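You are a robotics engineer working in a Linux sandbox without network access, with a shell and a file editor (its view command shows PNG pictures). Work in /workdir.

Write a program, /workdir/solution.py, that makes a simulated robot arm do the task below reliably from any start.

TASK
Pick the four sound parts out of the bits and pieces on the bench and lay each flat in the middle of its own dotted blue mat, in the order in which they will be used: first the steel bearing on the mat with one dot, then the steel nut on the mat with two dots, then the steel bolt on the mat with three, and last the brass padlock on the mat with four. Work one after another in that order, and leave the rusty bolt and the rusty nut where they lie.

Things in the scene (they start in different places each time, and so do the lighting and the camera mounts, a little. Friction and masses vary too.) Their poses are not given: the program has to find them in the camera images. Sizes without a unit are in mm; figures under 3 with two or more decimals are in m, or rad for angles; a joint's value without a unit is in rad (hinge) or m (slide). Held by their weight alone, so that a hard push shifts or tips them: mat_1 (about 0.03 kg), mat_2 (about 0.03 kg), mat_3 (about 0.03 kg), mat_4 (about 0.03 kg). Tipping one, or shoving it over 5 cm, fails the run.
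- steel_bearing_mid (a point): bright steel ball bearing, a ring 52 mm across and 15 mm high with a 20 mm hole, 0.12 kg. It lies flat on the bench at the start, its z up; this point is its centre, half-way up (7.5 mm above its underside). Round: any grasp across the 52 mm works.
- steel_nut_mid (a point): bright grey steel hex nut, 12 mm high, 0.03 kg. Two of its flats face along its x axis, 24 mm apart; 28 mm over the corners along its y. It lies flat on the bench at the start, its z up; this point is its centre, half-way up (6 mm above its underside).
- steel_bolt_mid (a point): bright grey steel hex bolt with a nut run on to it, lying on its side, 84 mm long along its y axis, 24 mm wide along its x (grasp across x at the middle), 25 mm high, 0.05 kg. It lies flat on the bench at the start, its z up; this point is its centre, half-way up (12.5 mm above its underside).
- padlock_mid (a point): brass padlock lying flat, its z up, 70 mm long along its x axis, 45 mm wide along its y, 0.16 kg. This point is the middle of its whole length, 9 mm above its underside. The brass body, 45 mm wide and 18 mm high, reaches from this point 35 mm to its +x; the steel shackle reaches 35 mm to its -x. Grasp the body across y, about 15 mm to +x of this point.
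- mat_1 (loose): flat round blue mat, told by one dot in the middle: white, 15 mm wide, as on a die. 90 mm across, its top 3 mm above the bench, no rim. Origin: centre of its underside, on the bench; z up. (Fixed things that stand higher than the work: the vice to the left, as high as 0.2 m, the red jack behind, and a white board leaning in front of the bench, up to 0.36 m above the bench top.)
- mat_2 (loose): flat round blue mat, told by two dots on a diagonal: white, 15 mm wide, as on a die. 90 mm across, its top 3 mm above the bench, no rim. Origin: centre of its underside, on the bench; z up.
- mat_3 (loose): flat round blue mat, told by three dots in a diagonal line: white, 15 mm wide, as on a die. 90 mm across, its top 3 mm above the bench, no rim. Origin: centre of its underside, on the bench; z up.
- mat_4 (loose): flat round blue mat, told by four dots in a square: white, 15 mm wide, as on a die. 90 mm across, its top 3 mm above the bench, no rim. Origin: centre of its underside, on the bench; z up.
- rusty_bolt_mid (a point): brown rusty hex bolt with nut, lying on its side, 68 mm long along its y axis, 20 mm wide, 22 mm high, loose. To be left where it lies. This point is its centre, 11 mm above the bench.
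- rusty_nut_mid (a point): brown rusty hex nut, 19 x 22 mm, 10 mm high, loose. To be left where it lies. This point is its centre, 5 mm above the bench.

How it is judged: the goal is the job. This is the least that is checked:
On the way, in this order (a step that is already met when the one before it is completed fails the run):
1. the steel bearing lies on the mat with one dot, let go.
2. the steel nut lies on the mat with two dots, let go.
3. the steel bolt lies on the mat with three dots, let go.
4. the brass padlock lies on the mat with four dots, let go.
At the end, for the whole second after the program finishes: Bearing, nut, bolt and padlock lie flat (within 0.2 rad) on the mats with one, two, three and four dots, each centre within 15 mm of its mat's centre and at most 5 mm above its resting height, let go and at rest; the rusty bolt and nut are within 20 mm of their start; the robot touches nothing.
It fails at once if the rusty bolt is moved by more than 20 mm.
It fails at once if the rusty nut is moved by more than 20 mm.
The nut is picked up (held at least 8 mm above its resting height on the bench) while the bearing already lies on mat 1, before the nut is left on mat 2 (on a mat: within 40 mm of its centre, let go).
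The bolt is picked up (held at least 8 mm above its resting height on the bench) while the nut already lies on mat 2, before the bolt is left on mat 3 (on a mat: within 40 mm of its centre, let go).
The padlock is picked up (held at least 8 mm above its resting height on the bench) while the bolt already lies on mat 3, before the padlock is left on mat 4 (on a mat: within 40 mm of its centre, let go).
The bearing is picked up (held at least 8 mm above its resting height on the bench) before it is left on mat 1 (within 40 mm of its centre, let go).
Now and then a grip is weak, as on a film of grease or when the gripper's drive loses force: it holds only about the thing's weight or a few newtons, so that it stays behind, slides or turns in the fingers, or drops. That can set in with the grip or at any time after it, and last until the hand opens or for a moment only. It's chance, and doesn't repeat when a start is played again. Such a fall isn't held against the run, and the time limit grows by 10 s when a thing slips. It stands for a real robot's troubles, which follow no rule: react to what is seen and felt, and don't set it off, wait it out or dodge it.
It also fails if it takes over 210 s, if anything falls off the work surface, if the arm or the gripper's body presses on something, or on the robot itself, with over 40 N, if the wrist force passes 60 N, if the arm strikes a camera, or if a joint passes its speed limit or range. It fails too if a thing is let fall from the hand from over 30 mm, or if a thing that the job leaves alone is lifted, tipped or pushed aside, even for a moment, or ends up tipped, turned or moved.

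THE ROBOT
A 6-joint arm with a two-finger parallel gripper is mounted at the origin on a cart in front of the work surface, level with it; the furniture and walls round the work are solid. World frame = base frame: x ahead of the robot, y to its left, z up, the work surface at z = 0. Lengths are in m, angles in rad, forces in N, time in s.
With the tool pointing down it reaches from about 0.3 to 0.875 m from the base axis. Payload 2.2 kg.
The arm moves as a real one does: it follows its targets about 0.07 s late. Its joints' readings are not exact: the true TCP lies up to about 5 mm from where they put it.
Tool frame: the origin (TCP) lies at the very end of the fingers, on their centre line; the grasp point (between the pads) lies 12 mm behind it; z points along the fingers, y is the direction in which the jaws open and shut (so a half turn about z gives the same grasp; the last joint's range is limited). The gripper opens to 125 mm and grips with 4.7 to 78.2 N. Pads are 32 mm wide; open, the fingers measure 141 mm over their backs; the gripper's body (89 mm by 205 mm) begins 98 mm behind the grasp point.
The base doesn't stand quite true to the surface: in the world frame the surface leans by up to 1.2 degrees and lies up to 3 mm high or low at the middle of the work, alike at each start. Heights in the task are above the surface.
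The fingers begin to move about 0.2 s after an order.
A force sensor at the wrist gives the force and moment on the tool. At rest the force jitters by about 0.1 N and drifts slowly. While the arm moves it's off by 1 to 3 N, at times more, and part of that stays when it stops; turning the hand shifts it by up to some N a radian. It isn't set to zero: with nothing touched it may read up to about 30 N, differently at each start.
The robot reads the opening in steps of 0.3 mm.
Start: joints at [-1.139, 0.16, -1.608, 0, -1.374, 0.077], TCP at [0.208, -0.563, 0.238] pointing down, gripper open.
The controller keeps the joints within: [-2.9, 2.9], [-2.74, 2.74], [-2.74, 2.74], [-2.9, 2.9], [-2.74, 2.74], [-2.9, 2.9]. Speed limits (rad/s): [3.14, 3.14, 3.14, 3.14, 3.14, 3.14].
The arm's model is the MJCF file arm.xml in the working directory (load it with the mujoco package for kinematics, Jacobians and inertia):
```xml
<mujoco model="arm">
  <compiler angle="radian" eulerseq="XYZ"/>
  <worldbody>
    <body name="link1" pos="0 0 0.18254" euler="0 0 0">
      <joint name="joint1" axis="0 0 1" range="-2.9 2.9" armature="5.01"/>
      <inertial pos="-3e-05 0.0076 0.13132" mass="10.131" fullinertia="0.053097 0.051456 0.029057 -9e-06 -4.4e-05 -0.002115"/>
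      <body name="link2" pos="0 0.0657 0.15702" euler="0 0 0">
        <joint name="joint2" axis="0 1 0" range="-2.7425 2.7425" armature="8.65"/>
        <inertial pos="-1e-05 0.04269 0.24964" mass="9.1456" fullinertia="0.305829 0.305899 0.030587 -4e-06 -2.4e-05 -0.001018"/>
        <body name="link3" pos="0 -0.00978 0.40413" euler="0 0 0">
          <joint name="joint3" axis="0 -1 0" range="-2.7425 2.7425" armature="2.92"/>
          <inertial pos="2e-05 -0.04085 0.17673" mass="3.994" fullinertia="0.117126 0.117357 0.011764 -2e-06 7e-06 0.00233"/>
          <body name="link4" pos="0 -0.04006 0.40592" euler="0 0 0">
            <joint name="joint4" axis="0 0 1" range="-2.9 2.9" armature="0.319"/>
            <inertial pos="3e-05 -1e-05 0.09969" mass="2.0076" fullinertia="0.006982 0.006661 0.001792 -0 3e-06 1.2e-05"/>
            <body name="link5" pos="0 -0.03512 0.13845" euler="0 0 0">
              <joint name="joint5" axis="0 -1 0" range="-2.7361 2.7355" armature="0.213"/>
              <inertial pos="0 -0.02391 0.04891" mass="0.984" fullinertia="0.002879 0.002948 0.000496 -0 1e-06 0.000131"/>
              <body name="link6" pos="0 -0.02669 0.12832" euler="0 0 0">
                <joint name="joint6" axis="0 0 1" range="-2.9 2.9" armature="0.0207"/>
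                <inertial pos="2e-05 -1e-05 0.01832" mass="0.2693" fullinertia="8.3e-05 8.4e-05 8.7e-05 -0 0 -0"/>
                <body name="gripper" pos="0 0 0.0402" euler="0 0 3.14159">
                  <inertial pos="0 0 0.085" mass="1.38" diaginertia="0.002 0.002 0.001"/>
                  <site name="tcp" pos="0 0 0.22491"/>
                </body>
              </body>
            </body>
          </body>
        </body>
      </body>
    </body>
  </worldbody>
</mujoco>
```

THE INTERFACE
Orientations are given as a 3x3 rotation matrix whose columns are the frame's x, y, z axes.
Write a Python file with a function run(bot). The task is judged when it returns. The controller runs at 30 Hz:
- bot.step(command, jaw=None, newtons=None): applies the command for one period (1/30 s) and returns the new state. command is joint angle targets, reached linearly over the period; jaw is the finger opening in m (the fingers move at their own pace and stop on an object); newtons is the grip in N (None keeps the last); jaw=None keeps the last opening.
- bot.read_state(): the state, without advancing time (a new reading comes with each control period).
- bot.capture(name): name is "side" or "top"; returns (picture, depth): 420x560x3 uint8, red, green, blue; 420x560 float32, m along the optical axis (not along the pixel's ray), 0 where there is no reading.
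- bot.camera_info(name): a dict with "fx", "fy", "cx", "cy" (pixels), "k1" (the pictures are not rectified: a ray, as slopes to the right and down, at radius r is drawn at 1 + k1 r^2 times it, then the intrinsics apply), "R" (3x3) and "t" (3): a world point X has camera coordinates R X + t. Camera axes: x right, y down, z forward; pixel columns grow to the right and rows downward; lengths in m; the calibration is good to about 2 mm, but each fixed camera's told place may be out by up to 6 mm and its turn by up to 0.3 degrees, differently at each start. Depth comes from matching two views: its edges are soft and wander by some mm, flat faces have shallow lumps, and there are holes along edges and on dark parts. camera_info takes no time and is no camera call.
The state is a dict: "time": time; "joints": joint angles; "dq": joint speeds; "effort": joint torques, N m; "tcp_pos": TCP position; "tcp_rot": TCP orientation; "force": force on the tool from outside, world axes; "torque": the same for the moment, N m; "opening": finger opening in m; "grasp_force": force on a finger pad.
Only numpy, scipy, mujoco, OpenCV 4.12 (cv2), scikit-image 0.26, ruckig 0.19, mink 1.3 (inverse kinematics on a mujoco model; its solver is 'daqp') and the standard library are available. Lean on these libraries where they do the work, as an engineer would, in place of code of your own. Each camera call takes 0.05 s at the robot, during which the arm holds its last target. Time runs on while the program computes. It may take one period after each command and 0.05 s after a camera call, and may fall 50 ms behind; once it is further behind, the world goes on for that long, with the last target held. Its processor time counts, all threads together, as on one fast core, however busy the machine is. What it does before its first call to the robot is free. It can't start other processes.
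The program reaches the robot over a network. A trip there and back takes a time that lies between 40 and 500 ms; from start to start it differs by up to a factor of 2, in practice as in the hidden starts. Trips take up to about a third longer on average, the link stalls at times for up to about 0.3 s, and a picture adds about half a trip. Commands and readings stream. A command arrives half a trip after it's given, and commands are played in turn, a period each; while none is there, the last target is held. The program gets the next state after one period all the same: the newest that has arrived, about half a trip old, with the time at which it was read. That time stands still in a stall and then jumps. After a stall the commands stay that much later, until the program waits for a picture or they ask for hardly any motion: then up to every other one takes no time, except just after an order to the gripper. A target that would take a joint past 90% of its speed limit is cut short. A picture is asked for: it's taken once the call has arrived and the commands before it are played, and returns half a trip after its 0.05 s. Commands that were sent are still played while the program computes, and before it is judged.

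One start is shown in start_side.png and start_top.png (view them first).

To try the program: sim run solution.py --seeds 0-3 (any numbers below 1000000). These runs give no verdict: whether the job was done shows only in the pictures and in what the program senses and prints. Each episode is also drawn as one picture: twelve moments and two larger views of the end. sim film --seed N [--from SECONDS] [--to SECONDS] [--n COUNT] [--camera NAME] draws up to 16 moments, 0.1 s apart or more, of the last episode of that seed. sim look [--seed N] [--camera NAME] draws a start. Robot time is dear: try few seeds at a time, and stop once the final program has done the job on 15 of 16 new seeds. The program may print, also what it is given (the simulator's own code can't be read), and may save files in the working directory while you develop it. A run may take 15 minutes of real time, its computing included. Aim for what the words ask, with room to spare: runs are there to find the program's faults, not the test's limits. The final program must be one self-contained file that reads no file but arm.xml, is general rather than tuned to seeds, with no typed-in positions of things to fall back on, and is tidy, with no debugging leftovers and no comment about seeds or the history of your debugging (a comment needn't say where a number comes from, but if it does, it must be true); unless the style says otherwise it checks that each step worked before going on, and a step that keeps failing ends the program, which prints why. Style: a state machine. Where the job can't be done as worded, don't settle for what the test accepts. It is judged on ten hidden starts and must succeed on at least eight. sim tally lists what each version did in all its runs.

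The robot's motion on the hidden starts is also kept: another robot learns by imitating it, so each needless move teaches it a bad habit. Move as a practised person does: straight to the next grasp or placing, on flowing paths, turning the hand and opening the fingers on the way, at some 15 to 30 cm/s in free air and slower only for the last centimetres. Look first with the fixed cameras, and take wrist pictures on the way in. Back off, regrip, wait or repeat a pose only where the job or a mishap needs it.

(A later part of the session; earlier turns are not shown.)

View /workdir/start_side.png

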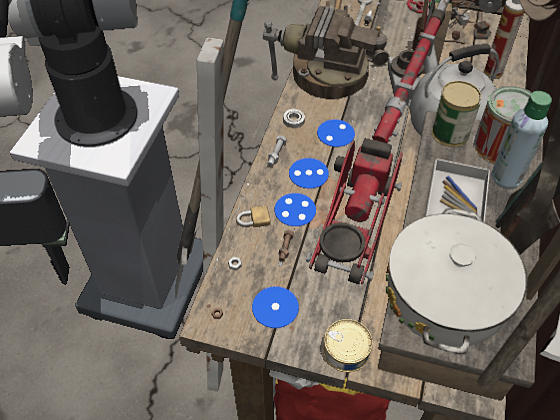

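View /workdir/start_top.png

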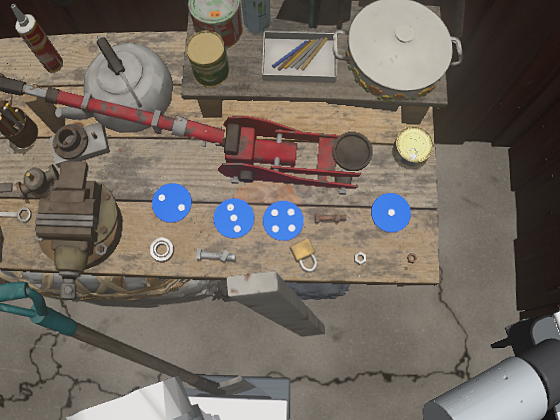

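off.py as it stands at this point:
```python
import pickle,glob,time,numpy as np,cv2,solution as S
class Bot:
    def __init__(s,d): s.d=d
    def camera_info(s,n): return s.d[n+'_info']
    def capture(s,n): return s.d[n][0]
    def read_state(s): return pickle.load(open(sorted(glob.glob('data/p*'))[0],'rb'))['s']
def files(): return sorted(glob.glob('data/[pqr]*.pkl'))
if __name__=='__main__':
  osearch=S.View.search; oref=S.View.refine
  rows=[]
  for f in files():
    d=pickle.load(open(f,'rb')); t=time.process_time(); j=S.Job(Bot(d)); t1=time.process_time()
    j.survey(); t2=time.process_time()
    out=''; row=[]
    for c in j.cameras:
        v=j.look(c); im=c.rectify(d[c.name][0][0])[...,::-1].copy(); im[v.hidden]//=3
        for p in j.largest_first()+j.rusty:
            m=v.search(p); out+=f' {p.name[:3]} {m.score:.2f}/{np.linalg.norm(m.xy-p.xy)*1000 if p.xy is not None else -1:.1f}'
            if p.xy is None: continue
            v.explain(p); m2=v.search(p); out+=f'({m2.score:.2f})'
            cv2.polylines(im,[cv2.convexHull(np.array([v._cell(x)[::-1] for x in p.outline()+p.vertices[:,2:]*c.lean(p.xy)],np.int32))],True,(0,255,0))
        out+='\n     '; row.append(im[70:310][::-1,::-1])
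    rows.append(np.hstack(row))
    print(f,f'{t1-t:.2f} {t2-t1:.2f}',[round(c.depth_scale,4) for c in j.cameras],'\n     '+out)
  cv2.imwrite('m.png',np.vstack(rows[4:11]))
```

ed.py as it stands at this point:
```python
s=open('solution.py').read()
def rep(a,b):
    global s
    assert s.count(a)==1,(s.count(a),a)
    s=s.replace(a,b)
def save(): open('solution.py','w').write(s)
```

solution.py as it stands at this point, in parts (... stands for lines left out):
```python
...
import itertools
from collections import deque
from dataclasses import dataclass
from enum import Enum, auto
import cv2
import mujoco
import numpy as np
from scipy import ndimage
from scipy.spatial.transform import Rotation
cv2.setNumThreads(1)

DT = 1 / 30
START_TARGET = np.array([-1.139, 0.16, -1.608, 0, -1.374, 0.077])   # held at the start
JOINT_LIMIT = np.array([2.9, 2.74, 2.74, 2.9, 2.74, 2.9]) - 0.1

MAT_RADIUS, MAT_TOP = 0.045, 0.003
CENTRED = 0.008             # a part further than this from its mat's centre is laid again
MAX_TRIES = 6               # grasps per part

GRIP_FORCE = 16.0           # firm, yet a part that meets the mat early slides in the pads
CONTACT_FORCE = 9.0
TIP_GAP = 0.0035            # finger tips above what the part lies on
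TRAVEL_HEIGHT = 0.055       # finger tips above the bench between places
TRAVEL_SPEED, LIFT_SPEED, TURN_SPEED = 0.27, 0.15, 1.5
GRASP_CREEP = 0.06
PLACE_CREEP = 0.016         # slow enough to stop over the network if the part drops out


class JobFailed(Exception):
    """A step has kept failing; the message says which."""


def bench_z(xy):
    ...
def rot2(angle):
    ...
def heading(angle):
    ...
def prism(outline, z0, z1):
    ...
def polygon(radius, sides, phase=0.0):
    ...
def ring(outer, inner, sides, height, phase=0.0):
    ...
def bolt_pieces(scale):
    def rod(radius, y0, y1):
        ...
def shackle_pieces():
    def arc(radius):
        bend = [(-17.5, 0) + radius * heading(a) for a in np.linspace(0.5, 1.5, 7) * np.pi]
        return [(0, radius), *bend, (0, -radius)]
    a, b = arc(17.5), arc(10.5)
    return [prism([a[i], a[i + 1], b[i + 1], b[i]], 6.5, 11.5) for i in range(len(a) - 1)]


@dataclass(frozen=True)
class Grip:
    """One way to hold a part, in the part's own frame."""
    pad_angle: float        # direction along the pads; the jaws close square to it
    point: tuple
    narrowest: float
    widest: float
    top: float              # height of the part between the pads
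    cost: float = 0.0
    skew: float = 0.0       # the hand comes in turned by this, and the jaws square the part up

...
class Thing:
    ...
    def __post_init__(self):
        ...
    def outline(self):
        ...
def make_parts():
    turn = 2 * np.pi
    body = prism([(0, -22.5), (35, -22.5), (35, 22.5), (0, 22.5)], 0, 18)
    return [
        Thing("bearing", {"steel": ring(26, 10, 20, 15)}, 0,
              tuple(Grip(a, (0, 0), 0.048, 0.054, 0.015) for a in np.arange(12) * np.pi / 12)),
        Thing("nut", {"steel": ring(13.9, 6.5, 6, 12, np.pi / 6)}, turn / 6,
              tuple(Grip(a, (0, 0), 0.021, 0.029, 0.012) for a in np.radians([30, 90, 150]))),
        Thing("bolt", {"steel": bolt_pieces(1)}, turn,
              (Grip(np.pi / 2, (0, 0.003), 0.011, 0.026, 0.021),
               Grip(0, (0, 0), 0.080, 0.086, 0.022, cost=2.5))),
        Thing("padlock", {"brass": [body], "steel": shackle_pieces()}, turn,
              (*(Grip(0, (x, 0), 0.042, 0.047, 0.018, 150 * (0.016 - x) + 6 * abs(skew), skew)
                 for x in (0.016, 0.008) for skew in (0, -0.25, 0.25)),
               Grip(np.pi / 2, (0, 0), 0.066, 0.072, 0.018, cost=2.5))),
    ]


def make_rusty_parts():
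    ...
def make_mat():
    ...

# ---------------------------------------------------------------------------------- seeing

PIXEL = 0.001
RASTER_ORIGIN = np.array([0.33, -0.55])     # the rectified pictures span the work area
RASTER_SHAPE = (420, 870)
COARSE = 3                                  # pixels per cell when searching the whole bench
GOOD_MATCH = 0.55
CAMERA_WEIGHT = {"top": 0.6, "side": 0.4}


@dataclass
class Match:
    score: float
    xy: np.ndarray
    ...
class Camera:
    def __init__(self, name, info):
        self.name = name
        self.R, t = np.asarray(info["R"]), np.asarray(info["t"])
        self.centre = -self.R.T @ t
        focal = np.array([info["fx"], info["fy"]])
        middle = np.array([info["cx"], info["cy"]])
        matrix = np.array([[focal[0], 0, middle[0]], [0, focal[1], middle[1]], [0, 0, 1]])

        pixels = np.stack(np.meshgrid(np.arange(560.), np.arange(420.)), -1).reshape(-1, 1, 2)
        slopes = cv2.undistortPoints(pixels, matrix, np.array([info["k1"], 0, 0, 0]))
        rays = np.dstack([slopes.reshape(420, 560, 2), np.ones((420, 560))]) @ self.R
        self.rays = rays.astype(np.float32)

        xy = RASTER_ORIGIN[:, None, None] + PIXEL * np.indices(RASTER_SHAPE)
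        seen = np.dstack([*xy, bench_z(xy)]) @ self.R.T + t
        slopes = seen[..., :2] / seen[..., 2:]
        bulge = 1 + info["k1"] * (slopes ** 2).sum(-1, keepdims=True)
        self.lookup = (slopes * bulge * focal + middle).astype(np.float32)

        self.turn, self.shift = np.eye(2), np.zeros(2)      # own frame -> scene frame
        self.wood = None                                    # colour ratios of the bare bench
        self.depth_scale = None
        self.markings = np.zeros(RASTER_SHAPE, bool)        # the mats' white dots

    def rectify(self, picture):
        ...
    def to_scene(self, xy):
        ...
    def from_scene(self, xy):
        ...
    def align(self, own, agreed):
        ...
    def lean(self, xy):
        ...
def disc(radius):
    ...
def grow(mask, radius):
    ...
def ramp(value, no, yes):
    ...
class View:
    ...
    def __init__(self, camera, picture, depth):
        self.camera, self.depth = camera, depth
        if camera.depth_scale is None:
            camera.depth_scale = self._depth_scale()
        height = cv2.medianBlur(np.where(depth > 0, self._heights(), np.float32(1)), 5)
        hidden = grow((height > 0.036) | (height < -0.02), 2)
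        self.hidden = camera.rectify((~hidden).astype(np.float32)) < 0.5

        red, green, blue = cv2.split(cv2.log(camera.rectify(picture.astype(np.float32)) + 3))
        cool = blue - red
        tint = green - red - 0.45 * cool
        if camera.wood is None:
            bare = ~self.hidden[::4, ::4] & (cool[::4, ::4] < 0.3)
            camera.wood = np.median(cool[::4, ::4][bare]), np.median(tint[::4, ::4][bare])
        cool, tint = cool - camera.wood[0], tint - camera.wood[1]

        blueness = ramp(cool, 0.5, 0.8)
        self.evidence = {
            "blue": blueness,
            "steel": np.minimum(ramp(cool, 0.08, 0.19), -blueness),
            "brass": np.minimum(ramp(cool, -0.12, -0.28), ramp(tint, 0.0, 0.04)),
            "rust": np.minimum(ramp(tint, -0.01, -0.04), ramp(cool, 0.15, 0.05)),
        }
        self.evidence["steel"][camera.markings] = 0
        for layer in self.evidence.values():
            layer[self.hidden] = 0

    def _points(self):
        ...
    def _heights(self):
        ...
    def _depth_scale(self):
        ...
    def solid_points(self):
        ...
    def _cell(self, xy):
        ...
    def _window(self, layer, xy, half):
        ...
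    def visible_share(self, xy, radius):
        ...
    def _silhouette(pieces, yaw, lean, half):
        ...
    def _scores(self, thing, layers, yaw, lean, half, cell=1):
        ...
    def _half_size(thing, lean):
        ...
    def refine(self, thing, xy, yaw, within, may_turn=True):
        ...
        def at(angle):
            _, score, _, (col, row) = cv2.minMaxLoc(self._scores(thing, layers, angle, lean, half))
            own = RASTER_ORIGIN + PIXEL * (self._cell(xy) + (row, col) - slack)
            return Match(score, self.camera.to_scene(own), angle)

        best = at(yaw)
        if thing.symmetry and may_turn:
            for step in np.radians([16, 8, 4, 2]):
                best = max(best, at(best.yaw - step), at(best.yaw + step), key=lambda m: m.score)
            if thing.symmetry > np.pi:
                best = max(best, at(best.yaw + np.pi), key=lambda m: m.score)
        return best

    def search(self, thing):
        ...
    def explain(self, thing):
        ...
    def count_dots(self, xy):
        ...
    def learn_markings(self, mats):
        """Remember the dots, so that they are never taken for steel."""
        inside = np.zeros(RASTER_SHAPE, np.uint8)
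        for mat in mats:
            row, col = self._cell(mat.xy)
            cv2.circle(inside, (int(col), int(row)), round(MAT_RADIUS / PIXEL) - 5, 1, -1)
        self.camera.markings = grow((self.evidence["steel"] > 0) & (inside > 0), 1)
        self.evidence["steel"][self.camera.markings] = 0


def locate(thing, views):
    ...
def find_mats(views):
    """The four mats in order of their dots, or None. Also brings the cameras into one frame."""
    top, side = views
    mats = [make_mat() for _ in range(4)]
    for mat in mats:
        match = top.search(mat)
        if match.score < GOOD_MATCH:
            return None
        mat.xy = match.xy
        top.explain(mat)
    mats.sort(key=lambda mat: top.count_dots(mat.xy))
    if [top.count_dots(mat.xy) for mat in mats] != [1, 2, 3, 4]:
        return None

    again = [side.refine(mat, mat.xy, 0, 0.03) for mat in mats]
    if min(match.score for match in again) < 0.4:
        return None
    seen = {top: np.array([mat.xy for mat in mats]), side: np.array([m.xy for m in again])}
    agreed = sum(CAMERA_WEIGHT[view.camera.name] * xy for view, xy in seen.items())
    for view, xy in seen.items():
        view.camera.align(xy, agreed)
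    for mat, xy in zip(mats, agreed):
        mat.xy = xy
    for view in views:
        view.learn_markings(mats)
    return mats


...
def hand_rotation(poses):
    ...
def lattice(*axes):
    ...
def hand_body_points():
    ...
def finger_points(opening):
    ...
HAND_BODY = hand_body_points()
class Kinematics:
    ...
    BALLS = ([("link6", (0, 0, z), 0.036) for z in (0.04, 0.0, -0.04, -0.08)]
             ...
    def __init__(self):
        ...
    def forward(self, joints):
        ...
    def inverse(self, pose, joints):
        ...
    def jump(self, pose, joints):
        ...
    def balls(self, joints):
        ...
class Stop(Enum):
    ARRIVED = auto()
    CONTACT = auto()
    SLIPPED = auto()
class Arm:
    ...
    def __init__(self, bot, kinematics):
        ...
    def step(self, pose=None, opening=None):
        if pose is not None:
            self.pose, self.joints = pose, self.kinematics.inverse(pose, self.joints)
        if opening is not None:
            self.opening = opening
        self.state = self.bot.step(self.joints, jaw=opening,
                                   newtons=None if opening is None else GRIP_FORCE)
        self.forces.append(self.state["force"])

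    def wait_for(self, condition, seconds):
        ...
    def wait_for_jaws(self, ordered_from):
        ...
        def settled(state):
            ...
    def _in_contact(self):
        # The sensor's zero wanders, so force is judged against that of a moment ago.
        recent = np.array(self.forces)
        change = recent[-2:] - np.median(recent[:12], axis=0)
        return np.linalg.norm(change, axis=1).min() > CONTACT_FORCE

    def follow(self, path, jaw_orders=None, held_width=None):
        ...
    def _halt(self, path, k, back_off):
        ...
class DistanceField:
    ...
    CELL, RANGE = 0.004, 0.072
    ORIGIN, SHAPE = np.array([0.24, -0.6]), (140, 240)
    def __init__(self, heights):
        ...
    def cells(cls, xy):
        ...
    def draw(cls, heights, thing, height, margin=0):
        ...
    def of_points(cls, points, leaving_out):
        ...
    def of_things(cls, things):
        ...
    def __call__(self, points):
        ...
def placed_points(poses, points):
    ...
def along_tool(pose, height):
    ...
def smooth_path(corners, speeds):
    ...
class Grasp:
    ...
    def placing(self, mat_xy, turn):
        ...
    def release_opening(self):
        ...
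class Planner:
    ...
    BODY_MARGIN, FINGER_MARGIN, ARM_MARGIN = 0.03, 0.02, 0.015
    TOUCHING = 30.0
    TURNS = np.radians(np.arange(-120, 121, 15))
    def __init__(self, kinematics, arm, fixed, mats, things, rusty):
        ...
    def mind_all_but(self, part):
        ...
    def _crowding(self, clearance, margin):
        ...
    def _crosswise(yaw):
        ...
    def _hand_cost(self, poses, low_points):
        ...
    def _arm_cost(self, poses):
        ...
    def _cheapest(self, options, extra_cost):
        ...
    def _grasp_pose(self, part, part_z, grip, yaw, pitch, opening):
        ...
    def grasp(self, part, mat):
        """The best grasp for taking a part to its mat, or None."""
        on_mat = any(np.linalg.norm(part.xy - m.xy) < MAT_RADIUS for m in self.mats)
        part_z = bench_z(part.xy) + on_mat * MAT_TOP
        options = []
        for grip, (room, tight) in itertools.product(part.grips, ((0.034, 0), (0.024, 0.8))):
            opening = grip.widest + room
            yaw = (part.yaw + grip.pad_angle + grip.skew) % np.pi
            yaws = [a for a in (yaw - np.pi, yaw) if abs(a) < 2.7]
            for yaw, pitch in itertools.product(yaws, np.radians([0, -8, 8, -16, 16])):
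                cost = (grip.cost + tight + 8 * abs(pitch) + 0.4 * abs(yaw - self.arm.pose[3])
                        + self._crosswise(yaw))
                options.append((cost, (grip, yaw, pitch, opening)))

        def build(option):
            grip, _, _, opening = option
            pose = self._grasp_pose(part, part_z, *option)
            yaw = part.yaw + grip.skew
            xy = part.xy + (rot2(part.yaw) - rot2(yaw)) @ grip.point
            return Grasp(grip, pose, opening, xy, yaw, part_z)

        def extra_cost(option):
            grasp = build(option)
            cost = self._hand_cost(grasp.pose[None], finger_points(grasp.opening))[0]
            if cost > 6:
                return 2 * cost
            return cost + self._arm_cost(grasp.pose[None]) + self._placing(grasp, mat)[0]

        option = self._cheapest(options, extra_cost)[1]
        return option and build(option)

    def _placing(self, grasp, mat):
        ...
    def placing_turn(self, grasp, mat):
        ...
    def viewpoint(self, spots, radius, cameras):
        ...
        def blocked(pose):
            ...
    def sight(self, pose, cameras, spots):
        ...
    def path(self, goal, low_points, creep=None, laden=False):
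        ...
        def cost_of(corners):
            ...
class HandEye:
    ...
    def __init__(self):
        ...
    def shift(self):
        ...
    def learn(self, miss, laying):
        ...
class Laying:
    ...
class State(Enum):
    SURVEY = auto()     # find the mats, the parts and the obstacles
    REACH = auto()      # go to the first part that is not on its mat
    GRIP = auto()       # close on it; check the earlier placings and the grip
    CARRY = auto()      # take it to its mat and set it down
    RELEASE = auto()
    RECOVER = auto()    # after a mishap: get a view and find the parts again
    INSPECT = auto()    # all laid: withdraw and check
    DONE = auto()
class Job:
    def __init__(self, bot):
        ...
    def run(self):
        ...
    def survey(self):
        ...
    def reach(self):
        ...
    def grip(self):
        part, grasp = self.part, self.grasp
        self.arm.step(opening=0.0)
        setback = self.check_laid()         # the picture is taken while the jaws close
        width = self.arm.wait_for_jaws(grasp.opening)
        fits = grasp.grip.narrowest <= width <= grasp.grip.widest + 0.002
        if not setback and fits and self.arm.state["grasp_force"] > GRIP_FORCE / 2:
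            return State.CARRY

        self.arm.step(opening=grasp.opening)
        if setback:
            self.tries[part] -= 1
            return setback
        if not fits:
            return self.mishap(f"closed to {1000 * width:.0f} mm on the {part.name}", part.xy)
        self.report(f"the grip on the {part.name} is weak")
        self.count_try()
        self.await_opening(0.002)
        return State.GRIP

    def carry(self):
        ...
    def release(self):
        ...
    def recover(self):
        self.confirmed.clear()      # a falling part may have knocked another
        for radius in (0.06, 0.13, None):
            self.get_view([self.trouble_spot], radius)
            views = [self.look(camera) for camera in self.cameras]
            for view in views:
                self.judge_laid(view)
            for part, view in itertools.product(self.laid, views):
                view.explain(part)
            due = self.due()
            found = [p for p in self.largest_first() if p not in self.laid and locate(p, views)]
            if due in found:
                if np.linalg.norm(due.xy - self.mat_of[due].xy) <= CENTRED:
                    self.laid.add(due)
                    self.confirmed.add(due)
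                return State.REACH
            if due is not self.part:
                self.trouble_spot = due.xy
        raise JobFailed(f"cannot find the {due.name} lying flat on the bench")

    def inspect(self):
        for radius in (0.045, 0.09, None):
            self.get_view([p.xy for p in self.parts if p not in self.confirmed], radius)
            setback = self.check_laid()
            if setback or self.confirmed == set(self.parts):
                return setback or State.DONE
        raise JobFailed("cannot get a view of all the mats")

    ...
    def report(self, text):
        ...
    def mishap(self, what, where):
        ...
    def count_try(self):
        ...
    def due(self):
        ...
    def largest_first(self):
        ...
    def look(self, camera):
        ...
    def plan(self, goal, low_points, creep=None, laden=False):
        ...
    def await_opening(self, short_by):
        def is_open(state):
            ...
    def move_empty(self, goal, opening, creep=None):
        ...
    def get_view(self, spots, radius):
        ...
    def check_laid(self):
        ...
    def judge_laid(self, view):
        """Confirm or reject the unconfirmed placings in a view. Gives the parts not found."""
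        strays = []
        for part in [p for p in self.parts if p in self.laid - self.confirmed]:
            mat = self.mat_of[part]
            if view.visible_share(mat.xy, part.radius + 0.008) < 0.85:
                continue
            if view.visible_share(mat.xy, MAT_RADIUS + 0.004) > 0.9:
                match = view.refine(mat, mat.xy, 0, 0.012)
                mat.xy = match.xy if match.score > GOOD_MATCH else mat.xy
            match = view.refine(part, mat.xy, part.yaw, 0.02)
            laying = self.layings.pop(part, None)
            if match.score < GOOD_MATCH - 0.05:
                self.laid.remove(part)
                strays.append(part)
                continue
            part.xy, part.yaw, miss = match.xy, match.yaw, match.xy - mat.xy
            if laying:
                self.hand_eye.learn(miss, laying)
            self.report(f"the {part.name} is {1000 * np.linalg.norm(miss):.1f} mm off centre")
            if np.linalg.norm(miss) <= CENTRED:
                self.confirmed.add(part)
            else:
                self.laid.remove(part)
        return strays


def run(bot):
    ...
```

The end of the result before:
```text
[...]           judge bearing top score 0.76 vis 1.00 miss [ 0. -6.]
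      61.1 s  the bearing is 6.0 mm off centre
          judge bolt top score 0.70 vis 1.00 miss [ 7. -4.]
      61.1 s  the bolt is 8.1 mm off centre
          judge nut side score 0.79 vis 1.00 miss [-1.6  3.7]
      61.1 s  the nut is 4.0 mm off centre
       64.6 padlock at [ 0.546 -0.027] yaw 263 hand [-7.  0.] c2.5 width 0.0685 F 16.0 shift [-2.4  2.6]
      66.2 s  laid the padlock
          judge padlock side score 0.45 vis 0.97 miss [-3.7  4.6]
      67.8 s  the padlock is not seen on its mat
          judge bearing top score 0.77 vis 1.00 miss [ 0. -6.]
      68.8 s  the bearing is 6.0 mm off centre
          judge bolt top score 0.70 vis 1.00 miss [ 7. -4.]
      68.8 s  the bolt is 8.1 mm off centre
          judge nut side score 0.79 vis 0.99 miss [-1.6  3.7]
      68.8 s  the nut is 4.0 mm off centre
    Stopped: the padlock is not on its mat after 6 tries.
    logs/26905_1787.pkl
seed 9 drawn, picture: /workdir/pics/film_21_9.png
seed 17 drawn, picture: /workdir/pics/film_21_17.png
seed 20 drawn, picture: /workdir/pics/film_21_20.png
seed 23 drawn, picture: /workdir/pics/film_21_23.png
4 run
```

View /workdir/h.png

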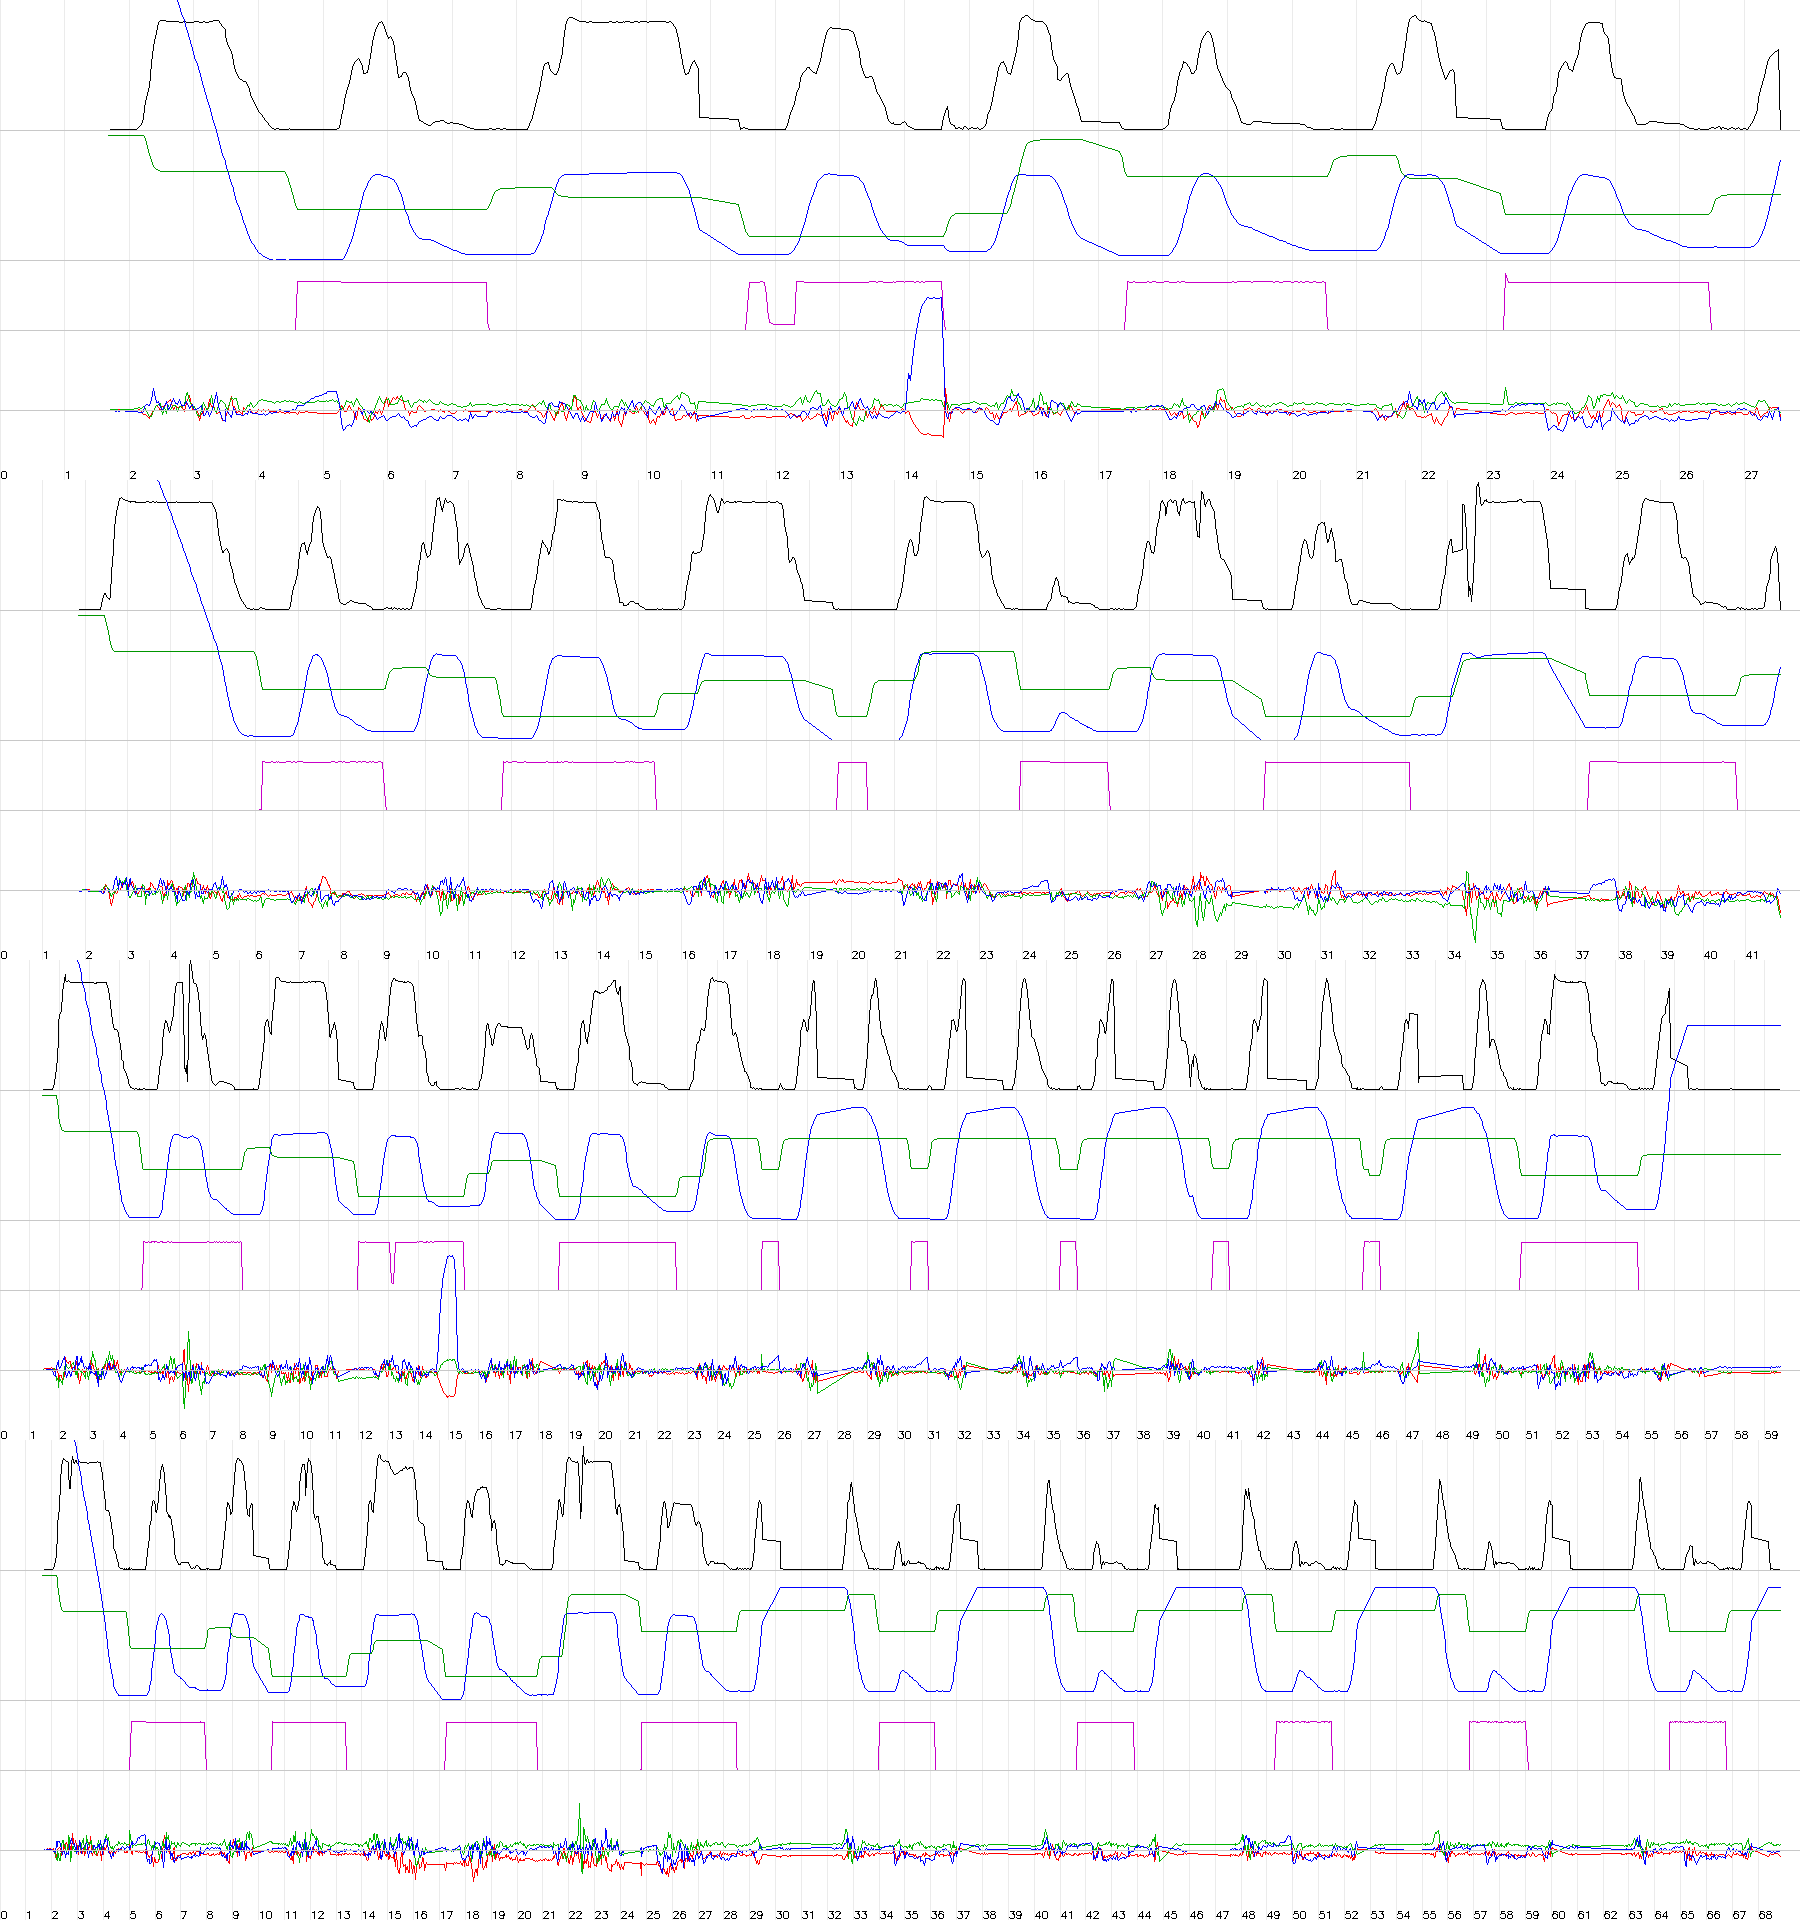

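```bash
cd /workdir; cat > rp.py <<'E'
import pickle,sys,numpy as np,cv2,solution as S
from off import Bot
def load(f):
    D=pickle.load(open(f,'rb')); d={n+'_info':D['info'][n] for n in D['info']}
    d['top']=[D['caps'][0][2]]; d['side']=[D['caps'][1][2]]
    j=S.Job(Bot(d)); j.survey(); return D,j
def crop(j,cap,xy,h=80,z=3):
    c=[c for c in j.cameras if c.name==cap[0]][0]; v=S.View(c,*cap[2]); im=c.rectify(cap[2][0])[...,::-1].copy()
    ev=np.dstack([v.evidence[k] for k in('blue','steel','brass')]); ev=(127+127*ev).astype(np.uint8)
    return v,np.vstack([cv2.resize(v._window(x,np.array(xy),h)[::-1,::-1],None,fx=z,fy=z) for x in(im,ev)])
E
python - <<'E'
from rp import *
D,j=load('logs/26877_1786.pkl'); p=j.parts[3]; print(p.xy,np.degrees(p.yaw)); j.planner.mind_all_but(p); g=j.planner.grasp(p,j.mat_of[p]); print(g)
print([(c[0],c[1]) for c in D['caps']])
a=np.hstack([crop(j,c,p.xy,h=60,z=2)[1] for c in D['caps'] if c[0]=='side'][:8])
D,j=load('logs/26905_1787.pkl'); p=j.parts[3]
b=np.hstack([crop(j,c,j.mat_of[p].xy,h=60,z=4)[1] for c in D['caps'][4:8]])
W=max(a.shape[1],b.shape[1]); cv2.imwrite('m.png',np.vstack([np.pad(x,((0,0),(0,W-x.shape[1]),(0,0))) for x in(a,b)]))
E
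```

View /workdir/m.png

```text
[ 0.54439997 -0.25419936] 327.99999999999994
Grasp(grip=Grip(pad_angle=0, point=(0.016, 0), narrowest=0.042, widest=0.047, top=0.018, cost=1.5, skew=0.25), pose=array([ 0.55796874, -0.26267807,  0.00089024, -0.30850536,  0.        ]), opening=0.081, part_xy=array([ 0.54272413, -0.25781991]), part_yaw=np.float64(5.9746799465414), part_z=np.float64(-0.002609755691589402))
[('top', 0), ('side', 0), ('side', 297), ('top', 486), ('top', 750), ('side', 750), ('top', 864), ('side', 864), ('top', 977), ('side', 977), ('top', 1093), ('side', 1093), ('top', 1208), ('side', 1208), ('side', 1418), ('side', 1436), ('top', 1449), ('side', 1449)]
```

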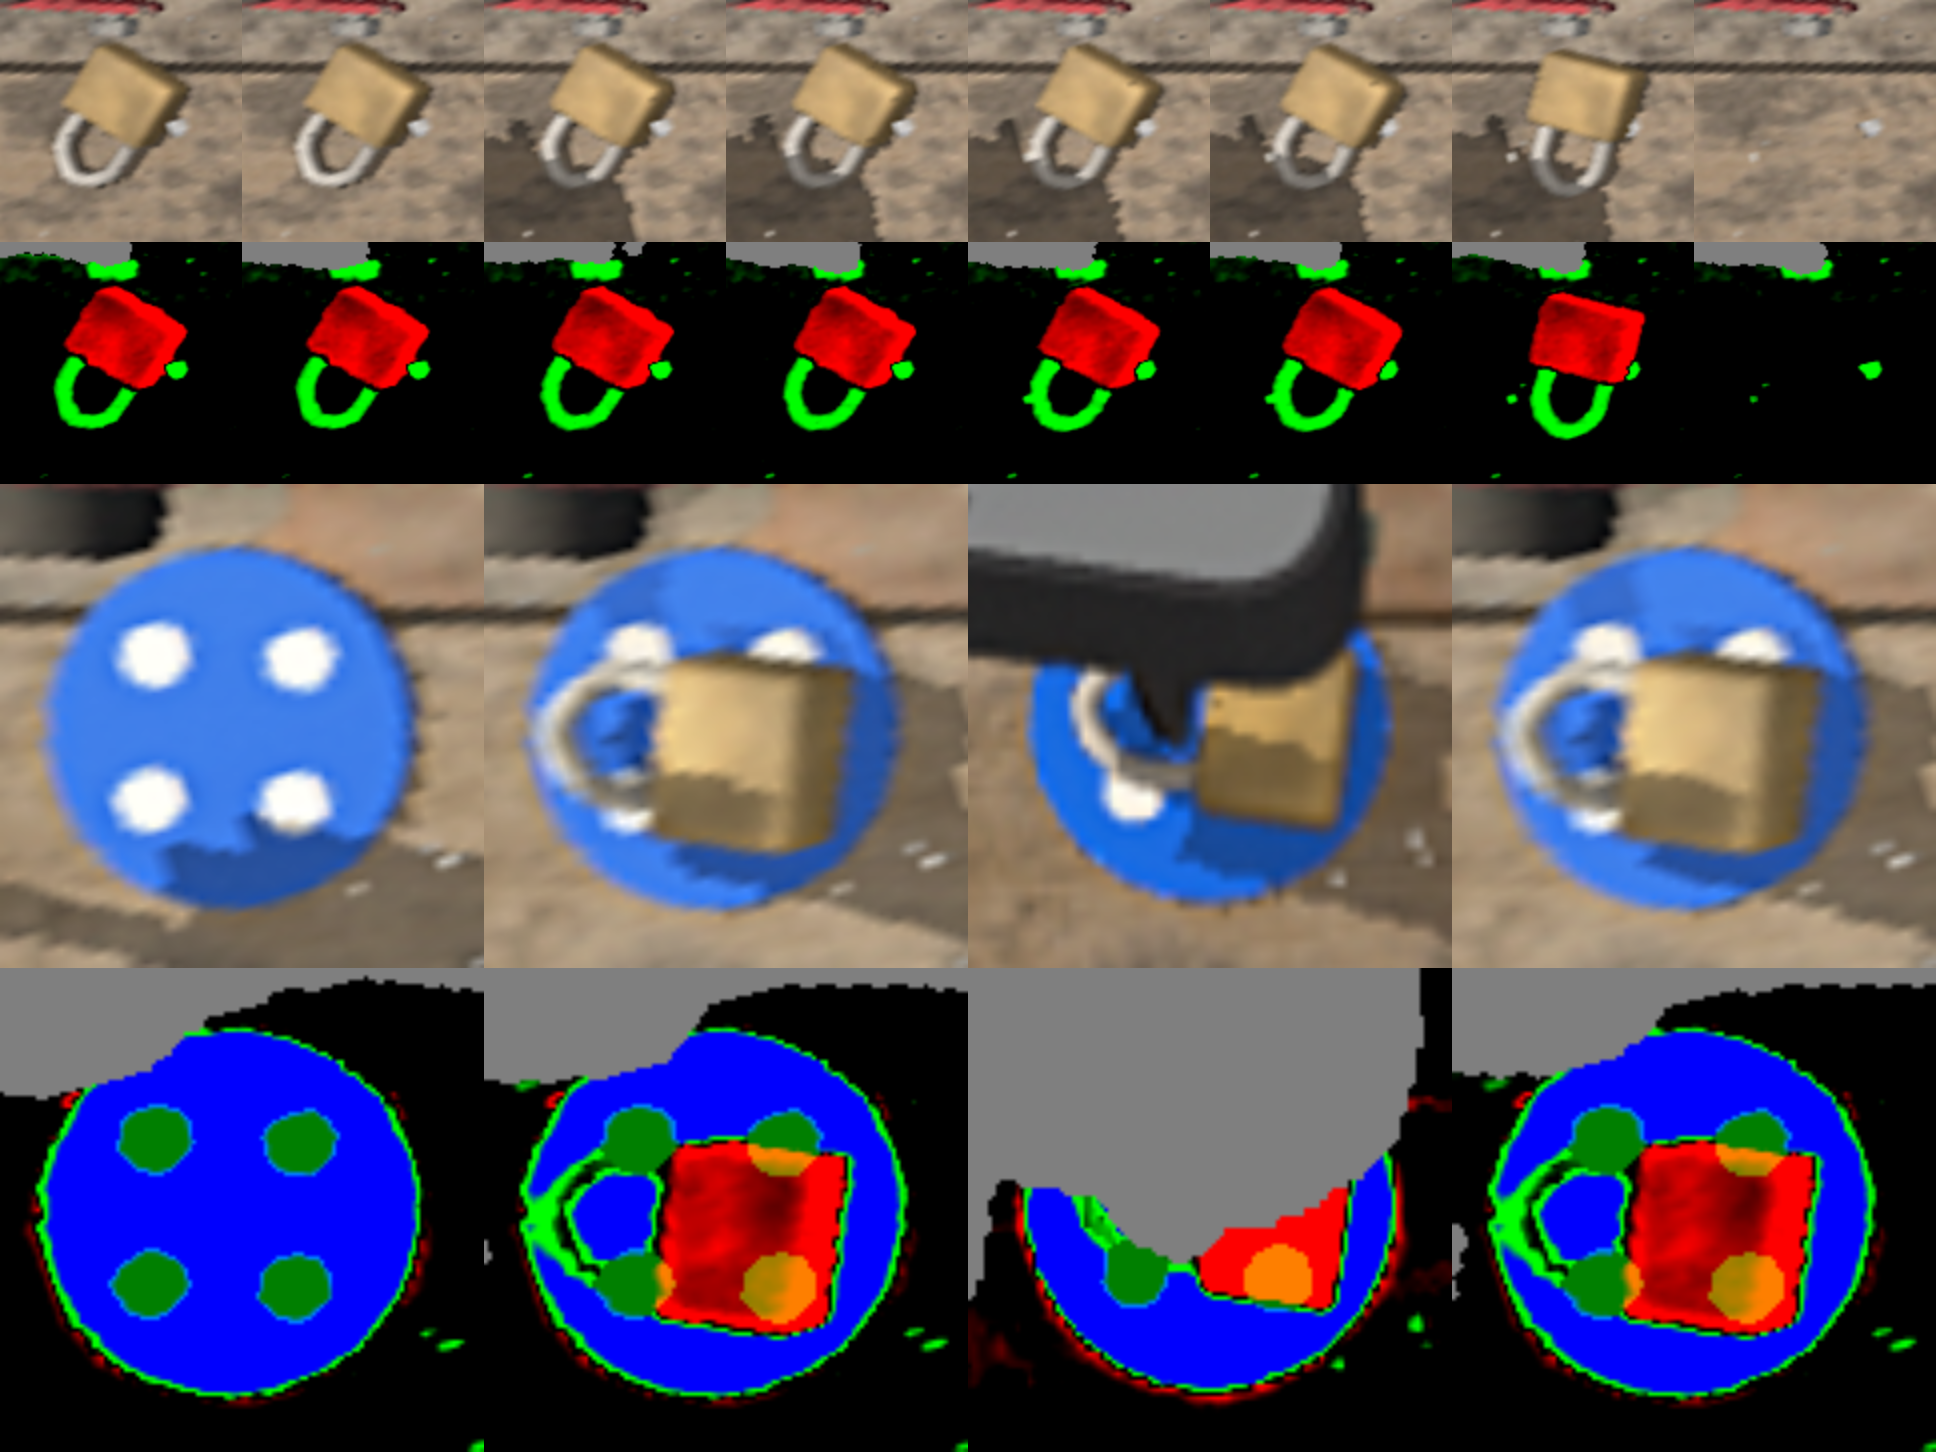

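```bash
cd /workdir; python - <<'E'
from ed import *
rep("CENTRED = 0.008 ","CENTRED = 0.010 ")
rep("GRIP_FORCE = 16.0","GRIP_FORCE = 12.0")
rep("PLACE_CREEP = 0.016","PLACE_CREEP = 0.015")
rep("    skew: float = 0.0       # the hand comes in turned by this, and the jaws square the part up\n","")
rep('''              (*(Grip(0, (x, 0), 0.042, 0.047, 0.018, 150 * (0.016 - x) + 6 * abs(skew), skew)
                 for x in (0.016, 0.008) for skew in (0, -0.25, 0.25)),
               Grip(np.pi / 2, (0, 0), 0.066, 0.072, 0.018, cost=2.5))),''','''              (Grip(0, (0.016, 0), 0.042, 0.047, 0.018),
               Grip(0, (0.008, 0), 0.042, 0.047, 0.018, cost=1.2),
               Grip(np.pi / 2, (0, 0), 0.066, 0.072, 0.018, cost=2.5),
               Grip(0.25, (0.014, 0), 0.042, 0.052, 0.018, cost=5.0),
               Grip(-0.25, (0.014, 0), 0.042, 0.052, 0.018, cost=5.0))),''')
rep(" + grip.skew) % np.pi",") % np.pi")
rep('''            yaw = part.yaw + grip.skew
            xy = part.xy + (rot2(part.yaw) - rot2(yaw)) @ grip.point
            return Grasp(grip, pose, opening, xy, yaw, part_z)
''','''            return Grasp(grip, pose, opening, part.xy, part.yaw, part_z)
''')
rep("width <= grasp.grip.widest + 0.002","width <= grasp.grip.widest + 0.003")
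rep('''        self.markings = np.zeros(RASTER_SHAPE, bool)        # the mats' white dots
''','''        self.mats = np.zeros(RASTER_SHAPE, bool)
        self.markings = np.zeros(RASTER_SHAPE, bool)        # the mats' white dots and rims
''')
rep('''        self.evidence = {
            "blue": blueness,
            "steel": np.minimum(ramp(cool, 0.08, 0.19), -blueness),
            "brass": np.minimum(ramp(cool, -0.12, -0.28), ramp(tint, 0.0, 0.04)),
''','''        brassness = np.minimum(ramp(cool, -0.1, -0.22), ramp(tint, -0.01, 0.02))
        # Against blue the colour of thin steel is unreliable; there it is whatever is left.
        greyness = np.where(camera.mats, -brassness, ramp(cool, 0.08, 0.19))
        self.evidence = {
            "blue": blueness,
            "steel": np.minimum(greyness, -blueness),
            "brass": brassness,
''')
rep('''        """Remember the dots, so that they are never taken for steel."""
        inside = np.zeros(RASTER_SHAPE, np.uint8)
        for mat in mats:
            row, col = self._cell(mat.xy)
            cv2.circle(inside, (int(col), int(row)), round(MAT_RADIUS / PIXEL) - 5, 1, -1)
        self.camera.markings = grow((self.evidence["steel"] > 0) & (inside > 0), 1)
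        self.evidence["steel"][self.camera.markings] = 0
''','''        """Remember the mats' faces, and their dots and rims, which could be taken for steel."""
        inside = np.zeros(RASTER_SHAPE, np.uint8)
        for mat in mats:
            row, col = self._cell(mat.xy + MAT_TOP * self.camera.lean(mat.xy))
            cv2.circle(inside, (int(col), int(row)), round(MAT_RADIUS / PIXEL) - 3, 1, -1)
        self.camera.mats = inside > 0
        self.camera.markings = grow((self.evidence["steel"] > 0) & grow(inside, 5), 1)
        self.evidence["steel"][self.camera.markings] = 0
''')
rep('''                best = max(best, at(best.yaw + np.pi), key=lambda m: m.score)
''','''                best = max(best, at(best.yaw + np.pi), key=lambda m: m.score)
        if thing.grips and self._window(self.camera.mats.view(np.uint8), best.xy, 0).any():
            best.xy = best.xy - MAT_TOP * lean
''')
rep("match.score < GOOD_MATCH - 0.05","match.score < FAIR_MATCH")
rep("min(match.score for match in again) < 0.4","min(match.score for match in again) < FAIR_MATCH")
rep("GOOD_MATCH = 0.55\n","GOOD_MATCH = 0.55                           # for a thing that could be anywhere\nFAIR_MATCH = 0.4                            # for a thing where it is expected\n")
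rep('''        self.confirmed.clear()      # a falling part may have knocked another
''','''        self.confirmed = {part for part in self.confirmed       # those nearer may have been knocked
                          if np.linalg.norm(part.xy - self.trouble_spot) > 0.2}
''')
rep('''        for radius in (0.045, 0.09, None):
            self.get_view([p.xy for p in self.parts if p not in self.confirmed], radius)
            setback = self.check_laid()
            if setback or self.confirmed == set(self.parts):
                return setback or State.DONE
        raise JobFailed("cannot get a view of all the mats")
''','''        for radius in (0.05, 0.09, None):
            if self.confirmed != self.laid:
                self.get_view([part.xy for part in self.laid - self.confirmed], radius)
                setback = self.check_laid()
                if setback:
                    return setback
        if self.confirmed != self.laid:
            raise JobFailed("cannot get a view of all the mats")
        return State.DONE
''')
rep('''        self.state = self.bot.step(self.joints, jaw=opening,
                                   newtons=None if opening is None else GRIP_FORCE)
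        self.forces.append(self.state["force"])
''','''        read_at = self.state["time"]
        self.state = self.bot.step(self.joints, jaw=opening,
                                   newtons=None if opening is None else GRIP_FORCE)
        if self.state["time"] > read_at:
            self.forces.append(self.state["force"])
''')
rep('''        # The sensor's zero wanders, so force is judged against that of a moment ago.
        recent = np.array(self.forces)
        change = recent[-2:] - np.median(recent[:12], axis=0)
        return np.linalg.norm(change, axis=1).min() > CONTACT_FORCE
''','''        # The sensor's zero wanders, so force is judged against that of a moment ago. It must
        # also last and keep its direction, which the jolt from a stalled link does not.
        recent = np.array(self.forces)
        change = recent[-3:] - np.median(recent[:12], axis=0)
        size = np.linalg.norm(change[-1])
        return size > CONTACT_FORCE and (change @ change[-1]).min() > size * CONTACT_FORCE / 2
''')
save()
E
python - <<'E'
from rp import *
import glob
for f in sorted(glob.glob('logs/*')):
    D,j=load(f); print(f)
    for cap in D['caps'][2:14]:
        v=crop(j,cap,j.parts[0].xy)[0]; o=''
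        for p in j.parts:
            m=j.mat_of[p]; vs=v.visible_share(m.xy,p.radius+.008)
            if vs>.85:
                r=max((v.refine(p,m.xy,a,.02) for a in np.arange(0,3.1,.5)),key=lambda r:r.score); o+=f' {p.name} {r.score:.2f} {((r.xy-m.xy)*1e3).round()}'
        print('  ',cap[0],o)
    # contact detector margin
    S_=[l[2] for l in D['log']]; _,i=np.unique([s['time'] for s in S_],return_index=True); F=np.array([S_[k]['force'] for k in i]); T=[S_[k]['time'] for k in i]
    z=[]
    for k in range(20,len(F)):
        ch=F[k-3:k]-np.median(F[k-20:k-8],axis=0); s=np.linalg.norm(ch[-1]); z.append(min(s,2*(ch@ch[-1]).min()/s))
    z=np.array(z); print('   contact stat',[(round(T[k+20],1),round(float(z[k]),1)) for k in np.where(z>5)[0][::3]])
E
OMP_NUM_THREADS=1 python off.py | grep -v data | grep -o 'pad [^ ]*' | xargs
```

```text
logs/26799_1788.pkl
   side  bearing 0.85 [-0.  0.] nut 0.16 [-20. -16.] bolt 0.21 [10. -7.] padlock 0.09 [ 20. -13.]
   side  bearing 0.85 [-0.  0.] nut 0.81 [3. 1.] bolt 0.22 [-19.   4.] padlock 0.10 [ 17. -15.]
   side  bearing 0.85 [-0.  0.] nut 0.82 [3. 1.] bolt 0.78 [-0. -0.] padlock 0.10 [ 20. -14.]
   side  bearing 0.85 [-0.  0.] nut 0.82 [3. 1.] bolt 0.78 [-0. -0.] padlock 0.66 [-1.  1.]
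   contact stat [(5.4, 6.7), (5.5, 6.5), (14.2, 13.9), (14.3, 21.8), (14.4, 23.4), (14.5, 23.0), (14.6, 14.3), (14.8, 22.1), (14.9, 22.4), (15.0, 22.8), (15.1, 17.9), (18.9, 5.6), (24.2, 5.6)]
logs/26825_1790.pkl
   top  bearing 0.83 [ 2. -9.] nut 0.71 [ 0. -2.] padlock 0.06 [  7. -19.]
   top  bearing 0.80 [-2. -2.] nut 0.71 [ 0. -2.] padlock 0.06 [  7. -19.]
   side  bearing 0.87 [-3. -1.] nut 0.80 [-0. -1.] bolt 0.66 [ 4. -1.] padlock 0.07 [-7. 18.]
   side  bolt 0.66 [ 4. -1.] padlock 0.68 [ 0. -2.]
   contact stat [(38.1, 5.4), (38.2, 5.4)]
logs/26877_1786.pkl
   side  bearing 0.86 [-2. -4.] nut 0.16 [-18. -19.] bolt 0.18 [ -5. -20.]
   top  nut 0.75 [-1. -1.] bolt 0.22 [-8. -8.] padlock 0.06 [-21.   8.]
   top  bearing 0.82 [-2. -5.] padlock 0.06 [-21.   8.]
   side  bearing 0.86 [-2. -4.]
   top  bearing 0.82 [-2. -5.] padlock 0.06 [-21.   8.]
   side  bearing 0.86 [-2. -4.]
   top  bearing 0.82 [-2. -5.] padlock 0.06 [-21.   8.]
   side  bearing 0.86 [-2. -4.]
   top  bearing 0.82 [-2. -5.] padlock 0.06 [-21.   8.]
   side  bearing 0.86 [-2. -4.]
   top  bearing 0.82 [-2. -5.] padlock 0.06 [-21.   8.]
   side  bearing 0.86 [-2. -4.]
   contact stat [(14.8, 11.4), (14.9, 18.8), (15.1, 23.7), (15.1, 23.2), (15.2, 11.7), (15.4, 20.9), (15.5, 23.3), (15.6, 23.3), (15.7, 15.3)]
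logs/26905_1787.pkl
   side  bearing 0.88 [-2. -4.] nut 0.15 [-20. -18.] bolt 0.21 [ -6. -12.] padlock 0.07 [-15.   5.]
   top  bearing 0.80 [-1. -6.] nut 0.72 [1. 0.] padlock 0.06 [18.  1.]
   side  bearing 0.88 [-2. -4.] nut 0.87 [-1.  0.] bolt 0.63 [ 4. -3.] padlock 0.08 [-15.   5.]
   side  bearing 0.88 [-2. -4.] nut 0.88 [-1.  0.] bolt 0.63 [ 4. -3.] padlock 0.37 [-8.  3.]
   top  bearing 0.82 [-1. -6.] bolt 0.70 [ 6. -4.]
   side  bearing 0.88 [-2. -4.] nut 0.87 [-1.  0.] bolt 0.63 [ 4. -3.] padlock 0.37 [-8.  3.]
   side  bearing 0.88 [-2. -4.] nut 0.87 [-1.  0.] bolt 0.63 [ 4. -3.] padlock 0.37 [-8.  3.]
   top  bearing 0.82 [-1. -6.] bolt 0.70 [ 6. -4.]
   side  bearing 0.88 [-2. -4.] nut 0.87 [-1.  0.] bolt 0.63 [ 4. -3.] padlock 0.37 [-8.  3.]
   side  bearing 0.88 [-2. -4.] nut 0.87 [-1.  0.] bolt 0.63 [ 4. -3.] padlock 0.36 [-8.  3.]
   top  bearing 0.82 [-1. -6.] bolt 0.70 [ 6. -4.]
   side  bearing 0.88 [-2. -4.] nut 0.87 [-1.  0.] bolt 0.63 [ 4. -3.] padlock 0.36 [-8.  3.]
   contact stat [(5.8, 5.0), (22.5, 6.2), (25.7, 5.7)]
pad 0.81/0.6(0.19) pad 0.66/0.8(0.23) pad 0.85/0.3(0.21) pad 0.77/0.6(0.22) pad 0.84/0.2(0.17) pad 0.75/0.3(0.19) pad 0.82/0.7(0.18) pad 0.72/1.1(0.21) pad 0.85/0.2(0.21) pad 0.77/0.3(0.22) pad 0.82/0.7(0.18) pad 0.71/1.1(0.21) pad 0.78/0.2(0.17) pad 0.66/0.2(0.23) pad 0.83/0.4(0.28) pad 0.77/0.5(0.22) pad 0.83/0.6(0.20) pad 0.67/0.9(0.22) pad 0.84/0.2(0.20) pad 0.76/0.3(0.23) pad 0.82/0.3(0.19) pad 0.75/0.5(0.20) pad 0.80/0.2(0.18) pad 0.64/0.4(0.23) pad 0.79/0.2(0.18) pad 0.70/0.3(0.24) pad 0.79/0.8(0.18) pad 0.73/1.2(0.21) pad 0.86/0.1(0.17) pad 0.79/0.9(0.20)
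```

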